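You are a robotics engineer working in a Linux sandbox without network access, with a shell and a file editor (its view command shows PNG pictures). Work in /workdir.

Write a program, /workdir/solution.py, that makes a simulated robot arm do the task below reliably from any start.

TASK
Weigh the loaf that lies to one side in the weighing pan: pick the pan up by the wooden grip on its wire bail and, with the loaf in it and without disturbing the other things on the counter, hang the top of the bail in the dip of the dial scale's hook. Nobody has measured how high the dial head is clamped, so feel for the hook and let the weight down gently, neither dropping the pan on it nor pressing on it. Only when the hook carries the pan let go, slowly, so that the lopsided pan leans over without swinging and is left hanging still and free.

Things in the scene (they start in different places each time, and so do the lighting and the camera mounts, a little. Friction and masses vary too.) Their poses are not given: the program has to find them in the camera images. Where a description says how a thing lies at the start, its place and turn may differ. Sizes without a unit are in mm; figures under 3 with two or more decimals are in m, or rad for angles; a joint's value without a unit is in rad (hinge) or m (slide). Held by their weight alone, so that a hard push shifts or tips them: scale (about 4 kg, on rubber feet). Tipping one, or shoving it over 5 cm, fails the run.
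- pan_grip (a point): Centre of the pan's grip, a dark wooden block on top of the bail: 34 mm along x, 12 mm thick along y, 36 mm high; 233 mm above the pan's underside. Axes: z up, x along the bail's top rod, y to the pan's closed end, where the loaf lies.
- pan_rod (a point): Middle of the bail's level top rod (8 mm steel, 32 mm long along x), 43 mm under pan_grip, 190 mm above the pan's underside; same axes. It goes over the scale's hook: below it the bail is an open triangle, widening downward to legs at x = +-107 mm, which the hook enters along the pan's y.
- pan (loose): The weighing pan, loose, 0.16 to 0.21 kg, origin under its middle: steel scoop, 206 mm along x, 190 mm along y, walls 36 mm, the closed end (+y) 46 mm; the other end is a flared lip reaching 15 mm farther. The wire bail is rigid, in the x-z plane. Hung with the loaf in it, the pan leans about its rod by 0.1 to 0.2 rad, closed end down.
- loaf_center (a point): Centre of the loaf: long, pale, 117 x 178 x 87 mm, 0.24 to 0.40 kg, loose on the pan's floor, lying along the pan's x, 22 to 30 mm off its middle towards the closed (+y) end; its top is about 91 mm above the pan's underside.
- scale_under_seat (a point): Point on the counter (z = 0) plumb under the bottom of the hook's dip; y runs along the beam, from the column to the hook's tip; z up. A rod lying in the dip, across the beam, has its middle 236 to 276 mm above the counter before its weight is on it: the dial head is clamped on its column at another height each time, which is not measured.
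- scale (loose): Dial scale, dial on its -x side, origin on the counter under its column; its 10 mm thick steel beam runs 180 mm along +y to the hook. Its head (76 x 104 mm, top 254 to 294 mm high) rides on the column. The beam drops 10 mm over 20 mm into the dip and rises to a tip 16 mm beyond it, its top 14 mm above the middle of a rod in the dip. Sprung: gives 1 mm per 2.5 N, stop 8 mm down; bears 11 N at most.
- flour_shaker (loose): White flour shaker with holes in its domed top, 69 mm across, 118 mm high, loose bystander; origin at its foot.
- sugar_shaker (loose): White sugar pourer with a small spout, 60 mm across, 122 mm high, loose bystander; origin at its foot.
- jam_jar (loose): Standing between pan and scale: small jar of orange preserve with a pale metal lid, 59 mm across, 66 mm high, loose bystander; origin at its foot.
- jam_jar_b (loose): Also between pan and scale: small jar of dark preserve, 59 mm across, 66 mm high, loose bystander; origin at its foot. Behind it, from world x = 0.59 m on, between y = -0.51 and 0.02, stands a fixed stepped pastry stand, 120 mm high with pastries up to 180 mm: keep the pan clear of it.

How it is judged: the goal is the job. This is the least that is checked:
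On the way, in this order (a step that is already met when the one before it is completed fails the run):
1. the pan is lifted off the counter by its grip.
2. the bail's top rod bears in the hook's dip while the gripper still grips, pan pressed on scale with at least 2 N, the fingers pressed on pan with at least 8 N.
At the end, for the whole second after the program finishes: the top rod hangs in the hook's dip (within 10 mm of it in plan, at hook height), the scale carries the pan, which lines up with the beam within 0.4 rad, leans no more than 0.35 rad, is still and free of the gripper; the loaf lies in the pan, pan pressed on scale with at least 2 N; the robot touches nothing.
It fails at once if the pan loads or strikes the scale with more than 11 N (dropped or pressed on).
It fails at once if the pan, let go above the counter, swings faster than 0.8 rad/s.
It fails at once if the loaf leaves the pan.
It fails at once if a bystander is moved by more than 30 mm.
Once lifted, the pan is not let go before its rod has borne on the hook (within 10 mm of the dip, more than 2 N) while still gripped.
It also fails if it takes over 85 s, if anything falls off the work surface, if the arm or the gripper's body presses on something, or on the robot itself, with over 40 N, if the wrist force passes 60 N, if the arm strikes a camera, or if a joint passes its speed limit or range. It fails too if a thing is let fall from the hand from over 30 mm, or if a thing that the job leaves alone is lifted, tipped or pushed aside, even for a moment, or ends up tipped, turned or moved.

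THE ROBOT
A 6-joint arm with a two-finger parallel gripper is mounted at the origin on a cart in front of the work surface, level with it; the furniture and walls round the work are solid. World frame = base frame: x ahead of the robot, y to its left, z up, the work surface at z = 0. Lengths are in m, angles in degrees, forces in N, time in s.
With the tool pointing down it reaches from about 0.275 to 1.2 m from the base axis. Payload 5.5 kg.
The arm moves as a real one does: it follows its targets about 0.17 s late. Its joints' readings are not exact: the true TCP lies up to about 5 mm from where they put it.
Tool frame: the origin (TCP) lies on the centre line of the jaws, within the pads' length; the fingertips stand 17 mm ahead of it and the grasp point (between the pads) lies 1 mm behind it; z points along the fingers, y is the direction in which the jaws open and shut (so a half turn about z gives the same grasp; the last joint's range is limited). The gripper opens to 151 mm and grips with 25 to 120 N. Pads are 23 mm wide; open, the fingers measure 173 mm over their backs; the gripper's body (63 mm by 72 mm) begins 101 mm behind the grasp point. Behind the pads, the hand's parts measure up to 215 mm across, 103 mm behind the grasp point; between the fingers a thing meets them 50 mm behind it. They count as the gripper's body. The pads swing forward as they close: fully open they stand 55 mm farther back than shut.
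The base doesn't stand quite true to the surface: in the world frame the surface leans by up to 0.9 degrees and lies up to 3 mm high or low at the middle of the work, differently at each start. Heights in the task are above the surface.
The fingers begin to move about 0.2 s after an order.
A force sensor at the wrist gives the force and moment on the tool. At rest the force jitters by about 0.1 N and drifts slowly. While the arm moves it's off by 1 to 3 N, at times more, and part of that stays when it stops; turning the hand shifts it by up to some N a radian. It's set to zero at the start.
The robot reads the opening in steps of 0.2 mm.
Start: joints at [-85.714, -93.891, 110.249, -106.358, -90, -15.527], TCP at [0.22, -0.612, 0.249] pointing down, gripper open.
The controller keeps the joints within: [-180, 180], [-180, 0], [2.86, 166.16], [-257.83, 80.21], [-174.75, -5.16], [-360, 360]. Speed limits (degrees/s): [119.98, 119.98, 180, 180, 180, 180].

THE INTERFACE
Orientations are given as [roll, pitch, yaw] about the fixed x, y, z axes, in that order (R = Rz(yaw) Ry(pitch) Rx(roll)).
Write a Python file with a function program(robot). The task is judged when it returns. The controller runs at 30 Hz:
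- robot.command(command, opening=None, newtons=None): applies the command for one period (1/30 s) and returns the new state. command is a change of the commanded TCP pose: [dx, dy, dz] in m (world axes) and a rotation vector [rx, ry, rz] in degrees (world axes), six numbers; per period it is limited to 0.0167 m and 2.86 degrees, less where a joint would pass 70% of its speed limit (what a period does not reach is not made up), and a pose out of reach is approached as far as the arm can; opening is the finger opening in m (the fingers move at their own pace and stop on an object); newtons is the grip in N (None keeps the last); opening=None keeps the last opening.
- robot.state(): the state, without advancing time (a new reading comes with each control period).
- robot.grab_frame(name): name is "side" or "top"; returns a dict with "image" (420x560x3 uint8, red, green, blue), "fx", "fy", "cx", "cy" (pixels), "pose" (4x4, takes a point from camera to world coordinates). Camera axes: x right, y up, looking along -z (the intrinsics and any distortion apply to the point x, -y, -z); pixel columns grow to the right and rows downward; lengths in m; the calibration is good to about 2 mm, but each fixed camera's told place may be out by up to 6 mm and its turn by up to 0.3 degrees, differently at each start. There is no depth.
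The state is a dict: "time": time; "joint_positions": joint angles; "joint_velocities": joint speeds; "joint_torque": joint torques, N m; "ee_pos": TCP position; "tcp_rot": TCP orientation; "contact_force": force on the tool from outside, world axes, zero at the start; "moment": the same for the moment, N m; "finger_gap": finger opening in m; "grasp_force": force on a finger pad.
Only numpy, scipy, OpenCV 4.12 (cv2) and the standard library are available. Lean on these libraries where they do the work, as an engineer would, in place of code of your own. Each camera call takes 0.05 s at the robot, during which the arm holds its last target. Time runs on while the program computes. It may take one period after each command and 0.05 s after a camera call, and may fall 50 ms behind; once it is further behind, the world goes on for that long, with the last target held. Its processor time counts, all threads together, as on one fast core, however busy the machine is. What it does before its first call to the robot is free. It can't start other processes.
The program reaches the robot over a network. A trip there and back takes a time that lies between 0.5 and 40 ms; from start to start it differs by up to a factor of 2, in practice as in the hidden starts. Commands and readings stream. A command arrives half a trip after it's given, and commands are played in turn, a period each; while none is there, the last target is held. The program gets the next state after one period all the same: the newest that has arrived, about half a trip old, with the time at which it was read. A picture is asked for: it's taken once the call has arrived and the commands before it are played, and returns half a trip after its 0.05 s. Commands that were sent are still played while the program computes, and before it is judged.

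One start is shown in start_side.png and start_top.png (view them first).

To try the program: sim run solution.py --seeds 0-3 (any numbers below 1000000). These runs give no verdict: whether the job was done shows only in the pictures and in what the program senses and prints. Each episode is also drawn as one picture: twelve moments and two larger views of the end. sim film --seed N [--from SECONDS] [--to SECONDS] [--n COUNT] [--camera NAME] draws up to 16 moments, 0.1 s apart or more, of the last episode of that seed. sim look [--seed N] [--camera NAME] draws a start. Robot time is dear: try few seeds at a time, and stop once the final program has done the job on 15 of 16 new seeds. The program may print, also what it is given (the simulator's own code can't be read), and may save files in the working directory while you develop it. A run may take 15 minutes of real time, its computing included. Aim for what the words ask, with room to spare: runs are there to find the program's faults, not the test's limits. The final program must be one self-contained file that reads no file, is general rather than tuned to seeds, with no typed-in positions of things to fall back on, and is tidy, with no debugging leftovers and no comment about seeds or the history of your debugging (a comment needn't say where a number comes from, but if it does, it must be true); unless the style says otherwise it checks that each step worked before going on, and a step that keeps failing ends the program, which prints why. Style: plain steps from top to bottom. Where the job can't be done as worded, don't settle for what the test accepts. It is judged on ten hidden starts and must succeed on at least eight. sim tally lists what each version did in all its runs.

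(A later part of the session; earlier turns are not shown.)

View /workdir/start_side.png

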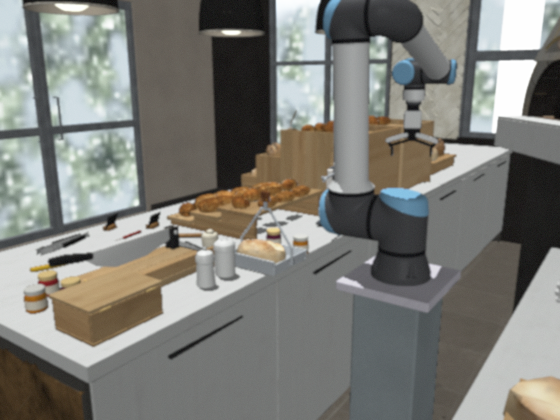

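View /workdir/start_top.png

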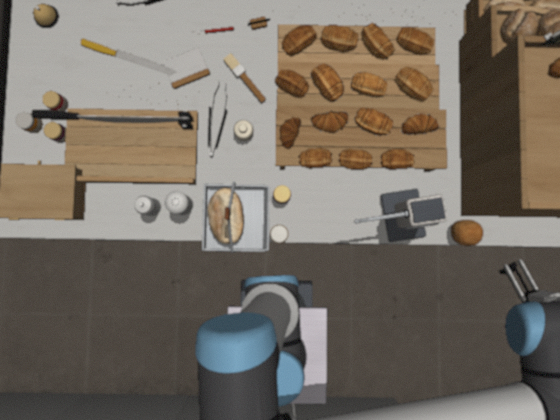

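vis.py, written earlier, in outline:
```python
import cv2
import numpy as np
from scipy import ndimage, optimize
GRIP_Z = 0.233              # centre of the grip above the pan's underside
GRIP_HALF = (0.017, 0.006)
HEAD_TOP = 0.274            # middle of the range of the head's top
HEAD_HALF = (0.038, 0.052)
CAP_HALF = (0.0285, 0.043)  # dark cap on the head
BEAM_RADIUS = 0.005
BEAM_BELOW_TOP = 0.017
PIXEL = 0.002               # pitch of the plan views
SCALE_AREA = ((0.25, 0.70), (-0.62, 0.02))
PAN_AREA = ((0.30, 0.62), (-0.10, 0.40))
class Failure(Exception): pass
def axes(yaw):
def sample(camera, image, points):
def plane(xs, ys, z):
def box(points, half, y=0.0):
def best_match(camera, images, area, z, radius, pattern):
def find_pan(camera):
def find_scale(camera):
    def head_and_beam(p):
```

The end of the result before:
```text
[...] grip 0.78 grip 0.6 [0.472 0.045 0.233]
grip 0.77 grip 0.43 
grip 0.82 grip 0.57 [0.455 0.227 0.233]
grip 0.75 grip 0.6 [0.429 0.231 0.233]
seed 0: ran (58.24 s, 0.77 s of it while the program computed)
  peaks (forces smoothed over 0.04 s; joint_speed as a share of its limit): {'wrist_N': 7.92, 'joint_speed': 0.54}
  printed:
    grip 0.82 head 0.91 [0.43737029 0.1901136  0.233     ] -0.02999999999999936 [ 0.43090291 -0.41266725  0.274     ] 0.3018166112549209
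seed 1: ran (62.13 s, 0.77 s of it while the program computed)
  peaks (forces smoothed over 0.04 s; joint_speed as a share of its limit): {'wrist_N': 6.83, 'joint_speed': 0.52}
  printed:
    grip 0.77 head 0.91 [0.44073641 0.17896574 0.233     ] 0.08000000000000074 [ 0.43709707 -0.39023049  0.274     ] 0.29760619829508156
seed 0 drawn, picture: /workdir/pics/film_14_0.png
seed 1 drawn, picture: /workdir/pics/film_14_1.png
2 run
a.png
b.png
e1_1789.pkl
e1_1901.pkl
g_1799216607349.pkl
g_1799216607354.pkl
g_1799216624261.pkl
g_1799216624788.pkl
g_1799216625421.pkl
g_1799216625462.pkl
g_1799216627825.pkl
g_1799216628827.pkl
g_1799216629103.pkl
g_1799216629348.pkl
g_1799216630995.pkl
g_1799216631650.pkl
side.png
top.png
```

```bash
cd /workdir; cat > pl.py <<'E'
import cv2,numpy as np
def plot(t,series,tags,name,W=1900,H=170):
    im=np.full((H*len(series),W,3),255,'u1');X=((t-t[0])/(t[-1]-t[0])*(W-80)+70)
    for i in range(len(t)):
        if i==0 or tags[i]!=tags[i-1]:
            cv2.line(im,(int(X[i]),0),(int(X[i]),len(im)),(210,210,210));cv2.putText(im,tags[i],(int(X[i]),12+12*(i%3)),0,.4,(0,0,0))
    for k,(n,v) in enumerate(series):
        v=np.atleast_2d(np.array(v).T);lo,hi=v.min(),v.max()+1e-9
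        for j,u in enumerate(v): cv2.polylines(im,[np.stack([X,k*H+H-8-(u-lo)/(hi-lo)*(H-16)],1).astype('i4')],False,[(0,0,220),(0,150,0),(220,0,0)][j])
        for s,y in((f'{hi:.4g}',14),(n,H//2),(f'{lo:.4g}',H-6)):cv2.putText(im,s,(0,k*H+y),0,.45,(0,0,0))
        cv2.line(im,(0,k*H),(W,k*H),(0,0,0))
    cv2.imwrite(name,im)
E
cat > a1.py <<'E'
import pickle,numpy as np
from pl import plot
from vis import axes
np.set_printoptions(suppress=True,linewidth=200,precision=4)
for n in('1901','1789'):
    L,im,a,b,g,o=pickle.load(open(f'd/e1_{n}.pkl','rb'));tags=[l[0] for l in L];D=np.array([l[1:] for l in L]);A=axes(b)
    F=D[:,7:10]@A;M=D[:,10:13]@A
    plot(D[:,0],[('z',D[:,[3,6]].clip(.23,.36)),('Fx',F[:,0]),('Fy',F[:,1]),('Fz',F[:,2]),('Mx',M[:,0]),('My',M[:,1]),('gap',D[:,13].clip(0,.05)),('gf',D[:,14])],tags,f'd/p{n}.png')
    for i in range(len(L)):
        if i==len(L)-1 or tags[i]!=tags[i+1]: print(tags[i],D[i,0].round(1),(D[i,4:7]-o*(1,1,0))@A,D[i,4:7]-D[i,1:4],F[i-6:i].mean(0).round(2),M[i-6:i].mean(0),D[i,13:])
E
python3 a1.py
```

View /workdir/d/p1901.png

View /workdir/pics/film_14_0.png

```text
go 7.5 [0.1853 0.5736 0.2388] [-0.0001 -0.      0.0028] [-9.79 -0.86 -0.53] [-0.044   0.3745  0.0681] [0.05 0.  ]
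rest 8.5 [0.1854 0.5736 0.236 ] [ 0. -0.  0.] [-9.59 -0.8  -0.08] [-0.0333  0.3654  0.0661] [0.05 0.  ]
close 12.2 [0.1856 0.5735 0.2363] [ 0.0002 -0.0001  0.0003] [-11.23  -2.41   4.18] [-0.2063  0.8921  0.1064] [ 0.011  24.4462]
squeeze 13.2 [0.1857 0.5735 0.2365] [ 0.0003 -0.0001  0.0005] [-11.03  -1.93   5.78] [-0.2585  0.8496  0.1081] [ 0.0101 49.7957]
lift 15.2 [0.1851 0.5737 0.3502] [-0.0003 -0.     -0.0018] [-10.3   -0.76  -5.38] [-0.1496  0.4201  0.0793] [ 0.0101 49.7422]
rest2 16.2 [0.185  0.5737 0.3514] [-0.0003 -0.     -0.0006] [-10.08  -1.1   -5.81] [-0.1553  0.4171  0.0781] [ 0.0101 49.7305]
carry 20.7 [-0.0001  0.1719  0.3514] [-0.0007  0.0018 -0.0006] [-11.58  -3.59  -5.84] [-0.3092  0.3714  0.0962] [ 0.0101 49.7272]
rest3 22.2 [-0.0001  0.1703  0.3515] [-0.0002  0.0003 -0.0005] [-11.8   -2.95  -5.6 ] [-0.2015  0.3806  0.101 ] [ 0.0101 49.7312]
down0 36.0 [-0.0001  0.1703  0.2975] [-0.0002  0.0003  0.0003] [-11.95  -3.04  -4.9 ] [-0.1207  0.4053  0.1001] [ 0.0101 49.9893]
touch0 37.0 [-0.0001  0.1703  0.2969] [-0.0001  0.0002 -0.0003] [-12.03  -2.39  -2.81] [0.159  0.4734 0.1015] [ 0.0101 50.1806]
up0 38.4 [-0.0001  0.1755  0.3087] [ 0.0001 -0.0005 -0.0005] [-11.68  -3.39  -5.55] [-0.2014  0.3719  0.1026] [ 0.0101 49.732 ]
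free0 39.2 [-0.0001  0.1763  0.3087] [-0.0002  0.0003 -0.0005] [-11.55  -3.3   -5.66] [-0.2115  0.3748  0.098 ] [ 0.0101 49.7311]
down1 42.9 [-0.0001  0.1763  0.2945] [-0.0002  0.0003  0.0003] [-11.58  -2.95  -4.9 ] [-0.1128  0.3955  0.097 ] [ 0.0101 49.9971]
touch1 43.9 [-0.0001  0.1763  0.2939] [-0.0002  0.0002 -0.0003] [-12.02  -2.17  -2.92] [0.1744 0.4735 0.0903] [ 0.0101 50.189 ]
up1 45.4 [-0.0001  0.1815  0.3057] [ 0.0001 -0.0005 -0.0005] [-11.91  -3.24  -5.81] [-0.1997  0.3827  0.1015] [ 0.0101 49.7309]
free1 46.0 [-0.0001  0.1823  0.3057] [-0.0002  0.0003 -0.0005] [-11.94  -3.35  -5.73] [-0.2134  0.3869  0.1059] [ 0.0101 49.7305]
down2 48.4 [-0.0001  0.1822  0.2974] [-0.0001  0.0001  0.0004] [-11.92  -4.08  -4.52] [-0.5485  0.3914  0.0986] [ 0.0101 49.9628]
touch2 49.4 [-0.0001  0.1821  0.2968] [-0.0001  0.0001 -0.0003] [-11.92  -4.5   -3.59] [-0.756   0.4169  0.0891] [ 0.0101 50.0343]
up2 50.8 [-0.0001  0.167   0.3085] [-0.001   0.0028 -0.0005] [-11.73  -2.79  -5.69] [-0.2516  0.3781  0.0951] [ 0.0101 49.7478]
free2 51.5 [-0.0001  0.1643  0.3085] [-0.0002  0.0003 -0.0005] [-11.95  -3.04  -5.75] [-0.2054  0.3853  0.0953] [ 0.0101 49.7541]
down3 53.8 [-0.0001  0.1643  0.3004] [-0.0002  0.0003  0.0003] [-11.74  -2.89  -4.93] [-0.0879  0.3995  0.095 ] [ 0.0101 50.0218]
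touch3 54.8 [-0.0001  0.1643  0.2998] [-0.0001  0.0002 -0.0003] [-12.06  -2.32  -2.86] [0.1977 0.4785 0.089 ] [ 0.0101 50.2175]
up3 56.2 [-0.0001  0.1712  0.3116] [ 0.0002 -0.0008 -0.0005] [-11.87  -3.38  -5.76] [-0.1966  0.3838  0.0922] [ 0.0101 49.7546]
free3 56.9 [-0.0001  0.1723  0.3116] [-0.0002  0.0003 -0.0005] [-11.9   -3.34  -5.77] [-0.2189  0.3802  0.1048] [ 0.0101 49.754 ]
go 7.5 [0.1703 0.5431 0.239 ] [-0.0001 -0.      0.003 ] [3.56 6.07 0.02] [0.0256 0.0165 0.1231] [0.05 0.  ]
rest 8.5 [0.1704 0.5431 0.236 ] [ 0. -0.  0.] [4.16 6.06 0.31] [0.0232 0.0124 0.121 ] [0.05 0.  ]
close 12.2 [0.1706 0.543  0.2363] [ 0.0002 -0.      0.0003] [2.73 5.57 5.03] [-0.0076  0.5693  0.1175] [ 0.011  24.6588]
squeeze 13.2 [0.1707 0.543  0.2365] [ 0.0003 -0.      0.0005] [2.93 5.82 6.1 ] [0.0425 0.4528 0.1273] [ 0.0098 49.4653]
lift 15.2 [0.1702 0.5431 0.3502] [-0.0002 -0.     -0.0018] [ 3.83  5.75 -3.83] [-0.0647  0.0929  0.1174] [ 0.0098 49.8447]
rest2 16.2 [0.1701 0.5432 0.3516] [-0.0003 -0.     -0.0004] [ 3.87  6.02 -4.53] [-0.0594  0.0956  0.1232] [ 0.0098 49.8354]
carry 20.7 [-0.0001  0.172   0.3516] [-0.0007  0.0019 -0.0004] [ 3.71  6.95 -4.07] [-0.1333  0.0289  0.1366] [ 0.0098 49.8304]
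rest3 22.2 [-0.0001  0.1702  0.3516] [-0.0001  0.0002 -0.0004] [ 3.68  7.34 -4.18] [-0.0462  0.0271  0.1338] [ 0.0098 49.8361]
down0 37.6 [-0.0001  0.1701  0.2915] [-0.0001  0.      0.0005] [ 3.86  6.67 -2.97] [-0.3995  0.0283  0.1354] [ 0.0098 50.0543]
touch0 38.6 [-0.0001  0.17    0.2908] [-0.     -0.     -0.0001] [ 3.81  5.92 -2.03] [-0.6795  0.0315  0.1368] [ 0.0098 50.1478]
up0 40.0 [-0.0001  0.1753  0.3025] [ 0.0001 -0.0007 -0.0004] [ 3.39  7.4  -4.34] [-0.033   0.0319  0.1344] [ 0.0098 49.8689]
free0 40.7 [-0.0001  0.1762  0.3025] [-0.0002  0.0002 -0.0004] [ 3.57  7.45 -4.12] [-0.0447  0.0311  0.1365] [ 0.0098 49.869 ]
down1 41.5 [-0.0001  0.1761  0.3005] [-0.0001  0.0001  0.0005] [ 3.66  7.11 -3.22] [-0.2063  0.0258  0.1364] [ 0.0098 50.024 ]
touch1 42.5 [-0.0001  0.176   0.2998] [-0.0001  0.     -0.0002] [ 3.56  6.51 -2.29] [-0.4932  0.0266  0.1397] [ 0.0098 50.1098]
up1 44.0 [-0.0001  0.1813  0.3116] [ 0.0001 -0.0007 -0.0004] [ 3.93  7.21 -4.21] [-0.0325  0.0284  0.1343] [ 0.0098 49.877 ]
free1 44.6 [-0.0001  0.1822  0.3116] [-0.0002  0.0002 -0.0004] [ 3.68  7.18 -4.04] [-0.0467  0.0286  0.1354] [ 0.0098 49.8764]
down2 47.0 [-0.0001  0.1822  0.3031] [-0.0001  0.0002  0.0004] [ 3.65  7.36 -3.44] [-0.0059  0.0401  0.1349] [ 0.0098 50.0916]
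touch2 48.0 [-0.0001  0.1821  0.3025] [-0.0001  0.0001 -0.0002] [ 3.54  7.62 -1.59] [0.0936 0.0588 0.1376] [ 0.0098 50.2851]
up2 49.5 [-0.0001  0.1671  0.3143] [-0.001   0.0029 -0.0004] [ 3.88  7.11 -4.27] [-0.0802  0.032   0.1365] [ 0.0098 49.8667]
free2 50.2 [-0.0001  0.1642  0.3143] [-0.0002  0.0002 -0.0004] [ 3.72  7.32 -3.93] [-0.0466  0.0263  0.1341] [ 0.0098 49.8755]
down3 57.6 [-0.0001  0.1642  0.2853] [-0.0001  0.0002  0.0005] [ 3.65  7.84 -3.04] [0.0049 0.0574 0.1405] [ 0.0098 50.1877]
touch3 58.6 [-0.0001  0.1642  0.2846] [-0.0001  0.0001 -0.0002] [ 3.61  8.48 -0.86] [0.2711 0.1558 0.1449] [ 0.0098 50.3816]
up3 60.1 [-0.0001  0.171   0.2964] [ 0.0002 -0.001  -0.0004] [ 3.7   7.24 -4.43] [-0.0266  0.0321  0.136 ] [ 0.0098 49.8783]
free3 60.8 [-0.0001  0.1723  0.2964] [-0.0002  0.0002 -0.0004] [ 3.42  7.25 -4.29] [-0.0468  0.0313  0.1291] [ 0.0098 49.8777]
```

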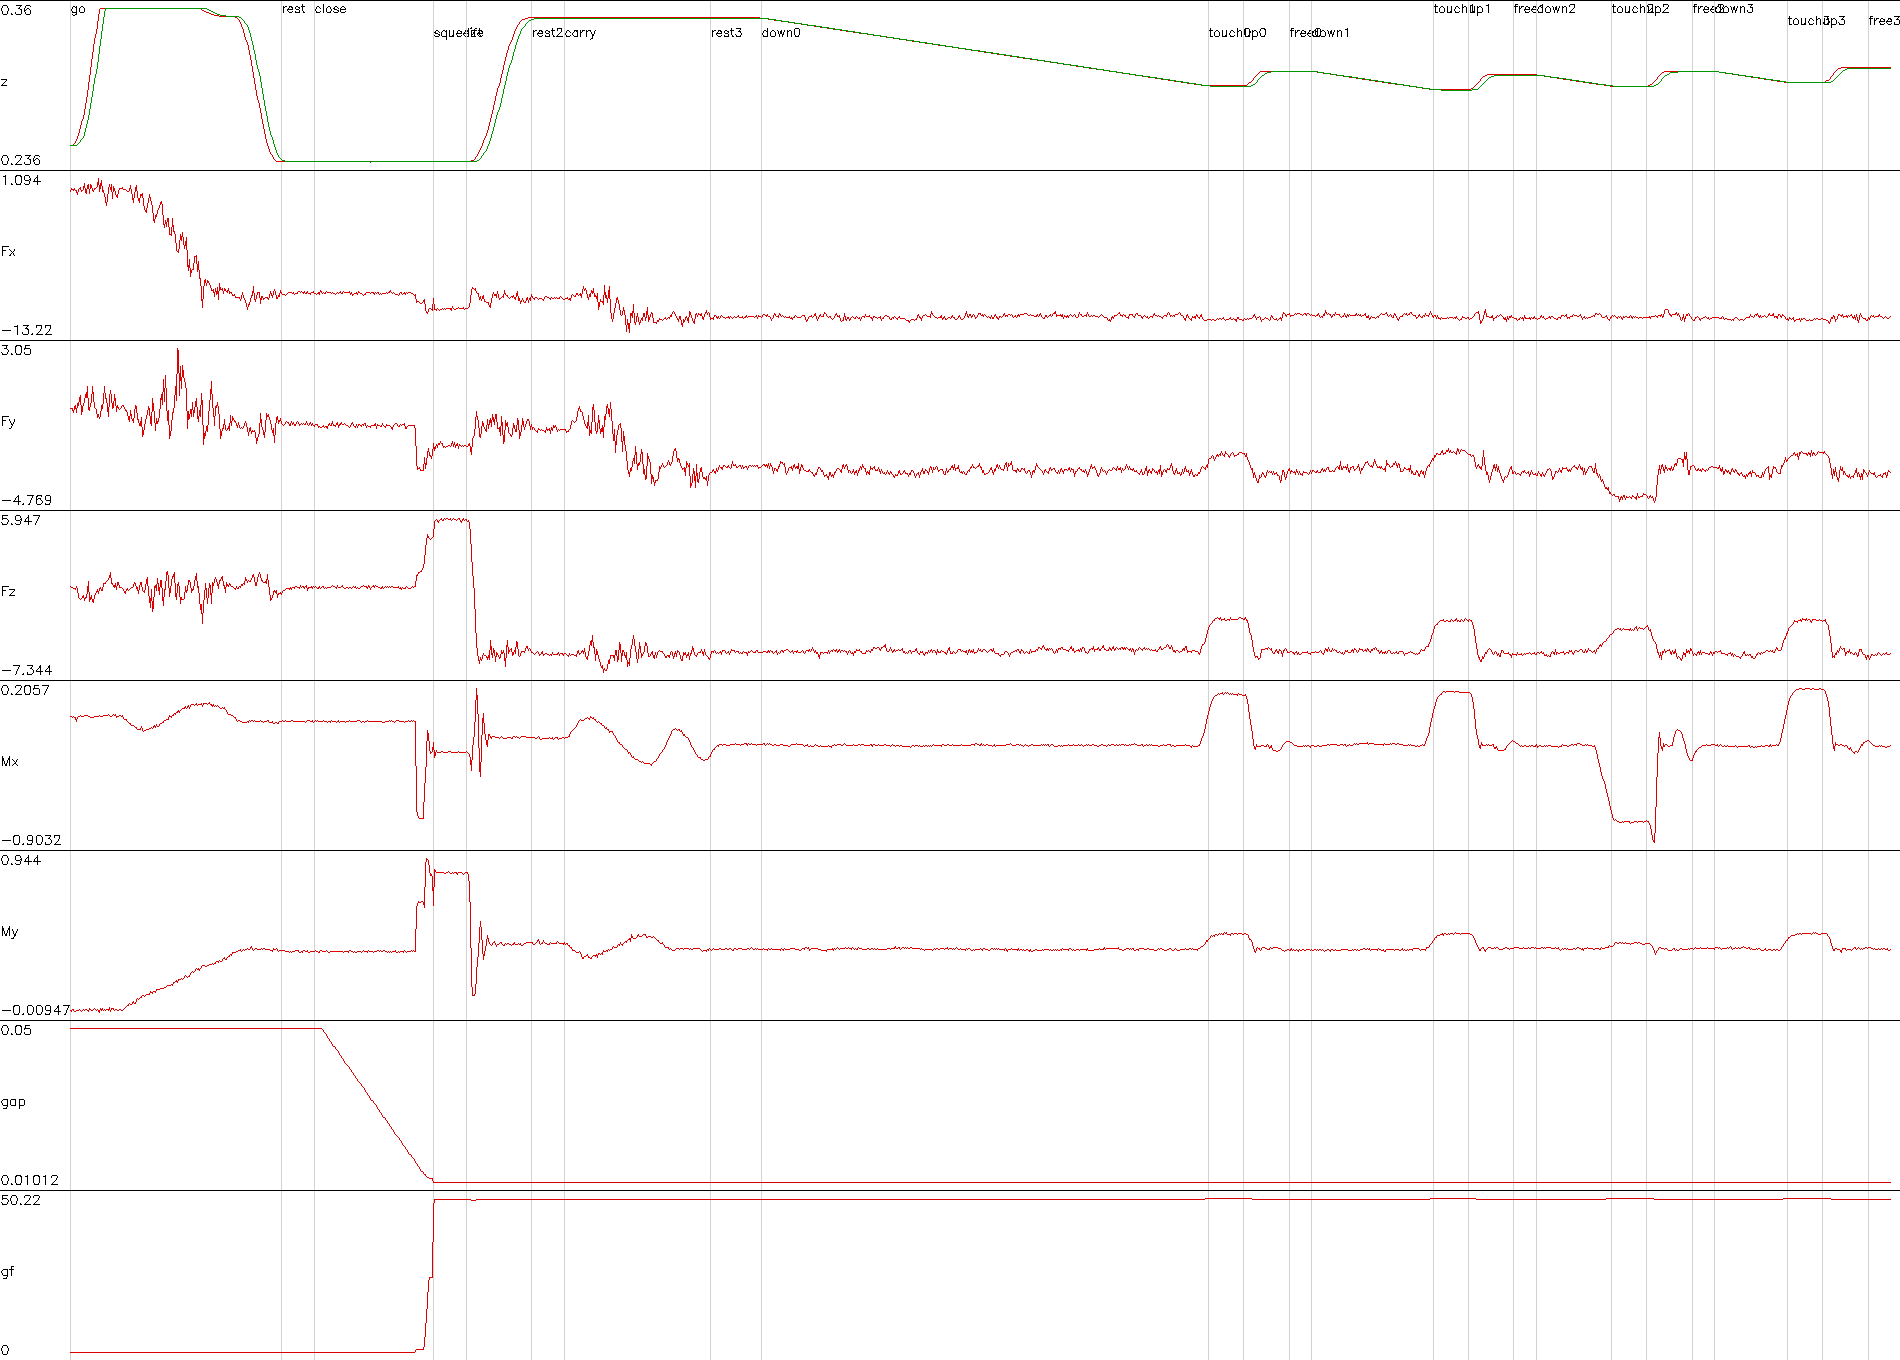

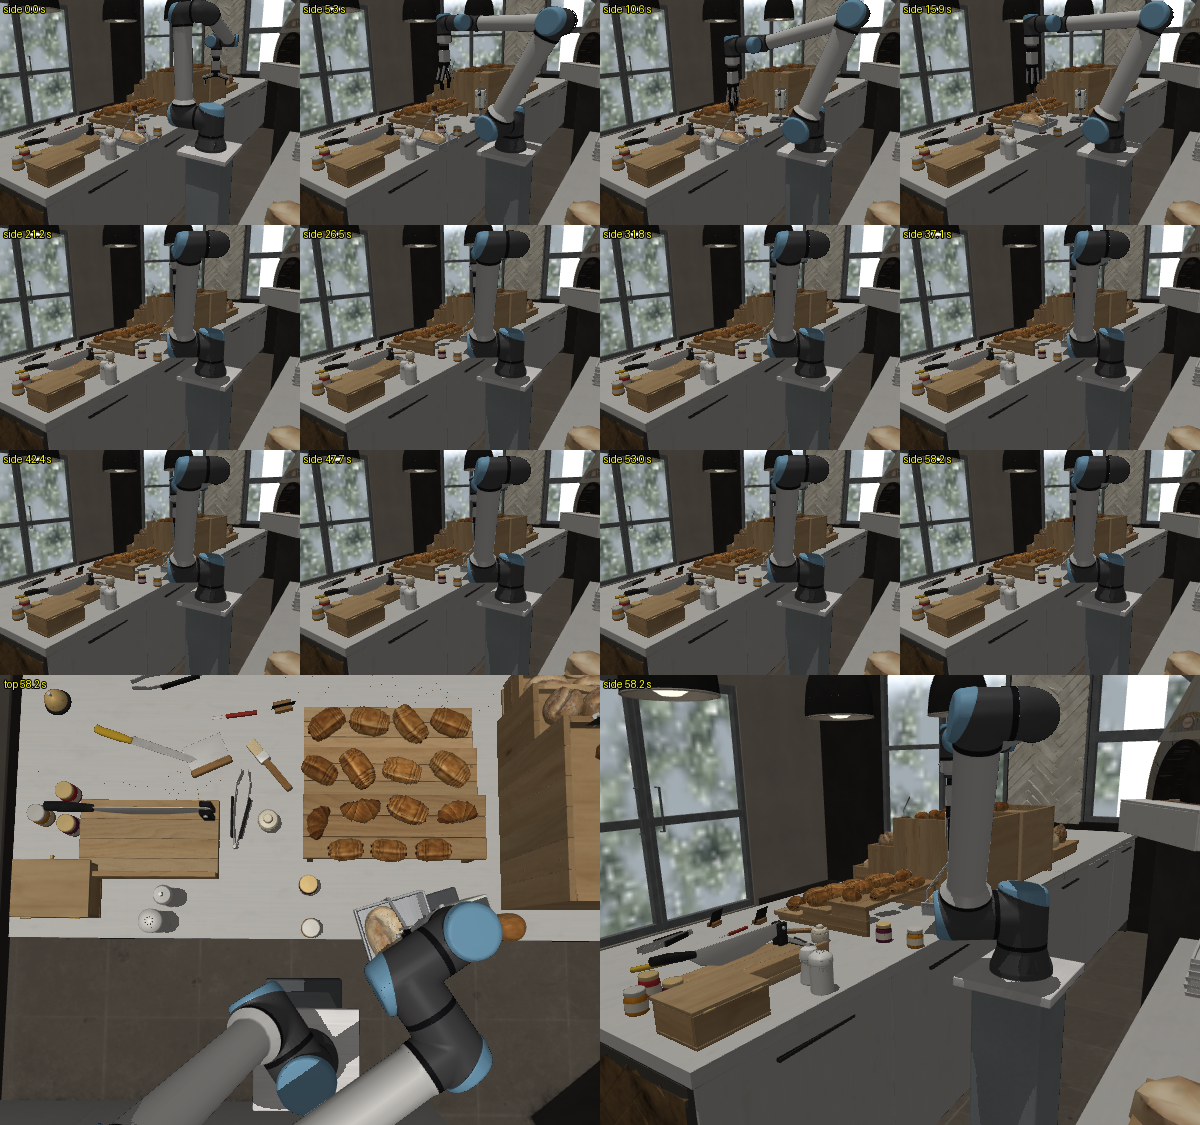

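```bash
cd /workdir; cat > a2.py <<'E'
import pickle,numpy as np
from vis import axes
np.set_printoptions(suppress=True,linewidth=200,precision=4)
for n in('1901','1789'):
    L,im,a,b,g,o=pickle.load(open(f'd/e1_{n}.pkl','rb'));tags=np.array([l[0] for l in L]);D=np.array([l[1:] for l in L]);A=axes(a)
    F=D[:,7:10]@A;M=D[:,10:13]@A;r=tags=='rest';F-=F[r][-15:].mean(0);M-=M[r][-15:].mean(0)
    print('std',F[r][-15:].std(0),M[r][-15:].std(0))
    i0=np.argmax((tags=='close')&(abs(M[:,0])>.05))
    for i in range(i0-2,i0+24,1):print(D[i,13:],F[i].round(2),M[i])
    r=tags=='rest2';print(F[r][-15:].mean(0),M[r][-15:].mean(0))
E
python3 a2.py
```

```text
std [0.0847 0.0587 0.122 ] [0.0028 0.0039 0.0039]
[0.0158 0.    ] [-0.22 -0.17  0.11] [ 0.002   0.0005 -0.0014]
[0.0153 0.0159] [-0.13 -0.31  0.03] [-0.0033  0.0011  0.0002]
[0.0149 0.8495] [-0.22 -2.11  1.04] [-0.6858  0.0515 -0.0125]
[0.0145 0.8848] [-0.08 -2.46  0.99] [-0.7257  0.0545 -0.0035]
[0.0142 0.8966] [-0.07 -2.4   1.26] [-0.7555  0.0685 -0.0077]
[0.0138 0.906 ] [-0.18 -2.41  1.24] [-0.7635  0.0599 -0.005 ]
[0.0134 0.9124] [-0.24 -2.55  1.38] [-0.759   0.0599 -0.0063]
[0.0129 0.9032] [-0.23 -2.56  1.37] [-0.7623  0.0637 -0.0026]
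[0.0125 0.8924] [-0.06 -2.49  1.78] [-0.7598  0.0605 -0.0024]
[0.0121 2.3205] [-0.07 -1.81  2.11] [-0.5238  0.1063 -0.0034]
[0.012  6.8757] [-0.72 -2.64  3.34] [-0.5818  0.3535  0.0016]
[ 0.0116 11.433 ] [-1.15 -2.44  3.87] [-0.4036  0.4732  0.0156]
[ 0.0114 16.4334] [-1.34 -2.07  4.6 ] [-0.2506  0.5152  0.0356]
[ 0.0112 22.5587] [-1.17 -1.72  4.27] [-0.2693  0.5003  0.0496]
[ 0.011  24.4514] [-0.93 -1.98  4.22] [-0.3439  0.4166  0.0399]
[ 0.011  24.4471] [-0.89 -2.    4.12] [-0.3707  0.3697  0.0468]
[ 0.011  24.4461] [-0.92 -2.14  4.2 ] [-0.3654  0.3785  0.0449]
[ 0.011  24.4462] [-1.08 -2.02  4.32] [-0.3593  0.3702  0.037 ]
[ 0.0101 47.5504] [-0.19 -1.12  4.35] [-0.2347  0.2216  0.0504]
[ 0.0101 49.802 ] [-1.09 -1.78  5.66] [-0.409   0.3956  0.0371]
[ 0.0101 49.7977] [-1.21 -1.53  5.89] [-0.357   0.3913  0.0467]
[ 0.0101 49.7962] [-1.02 -1.61  5.77] [-0.3692  0.387   0.0356]
[ 0.0101 49.7973] [-1.13 -1.44  5.63] [-0.3675  0.3877  0.0421]
[ 0.0101 49.7965] [-1.23 -1.49  5.79] [-0.3689  0.3899  0.0361]
[ 0.0101 49.7966] [-1.18 -1.34  5.84] [-0.3688  0.3908  0.039 ]
[ 0.0101 49.7954] [-1.21 -1.47  5.99] [-0.3658  0.389   0.0418]
[-0.4262 -0.4119 -5.7894] [-0.1303  0.0075  0.005 ]
std [0.0877 0.0685 0.0672] [0.0017 0.0028 0.0033]
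[0.0267 0.    ] [ 0.19 -0.05  0.1 ] [ 0.0021 -0.0031  0.0061]
[0.0263 0.    ] [ 0.06 -0.12 -0.09] [ 0.0074 -0.0032  0.0051]
[0.0259 0.7645] [-0.48 -1.57  0.96] [-0.6177  0.096   0.007 ]
[0.0254 0.8445] [-0.58 -1.92  1.49] [-0.7151  0.1643  0.009 ]
[0.025  0.9172] [-0.46 -1.99  1.72] [-0.7743  0.1615  0.0077]
[0.0247 0.891 ] [-0.14 -2.16  1.67] [-0.785   0.1198  0.0117]
[0.0243 0.8782] [-0.14 -2.04  1.78] [-0.7687  0.0872  0.0051]
[0.0239 0.8721] [-0.02 -2.19  1.82] [-0.7691  0.0748  0.0062]
[0.0236 0.8691] [-0.26 -2.18  1.42] [-0.7615  0.0747  0.0107]
[0.023  0.8666] [-0.22 -2.3   1.54] [-0.7635  0.0631  0.0079]
[0.0226 0.8644] [-0.15 -2.14  1.6 ] [-0.7613  0.0723  0.006 ]
[0.0223 0.8626] [-0.02 -2.02  1.6 ] [-0.7572  0.0781  0.0128]
[0.0219 0.857 ] [ 0.04 -2.06  1.34] [-0.7542  0.0738  0.0095]
[0.0215 0.8542] [-0.11 -2.18  1.47] [-0.7571  0.082   0.0078]
[0.0212 0.8513] [-0.17 -2.15  1.58] [-0.7466  0.0805  0.0067]
[0.0206 0.8487] [-0.17 -1.96  1.28] [-0.7463  0.0785  0.0054]
[0.0202 0.8459] [-0.2  -2.    1.32] [-0.7428  0.0895  0.0022]
[0.0199 0.8442] [-0.22 -2.05  1.36] [-0.7463  0.0875  0.0039]
[0.0195 0.8404] [-0.27 -2.07  1.26] [-0.7366  0.086   0.0089]
[0.0191 0.8292] [ 0.11 -2.12  1.4 ] [-0.7377  0.0874  0.0031]
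[0.0186 0.8278] [-0.02 -2.18  1.01] [-0.7352  0.0856  0.0044]
[0.0182 0.8224] [-0.17 -2.42  1.23] [-0.7286  0.0845  0.0048]
[0.0178 0.8174] [-0.22 -2.31  1.19] [-0.7239  0.0902  0.0096]
[0.0175 0.8102] [-0.06 -2.3   1.19] [-0.7213  0.0891  0.0001]
[0.0171 0.8032] [-0.32 -2.15  1.27] [-0.7187  0.0917  0.0033]
[0.0167 0.7973] [-0.15 -2.23  1.22] [-0.7119  0.0935 -0.0002]
[-0.2035 -0.0683 -4.8086] [-0.0993  0.0632 -0.0014]
```

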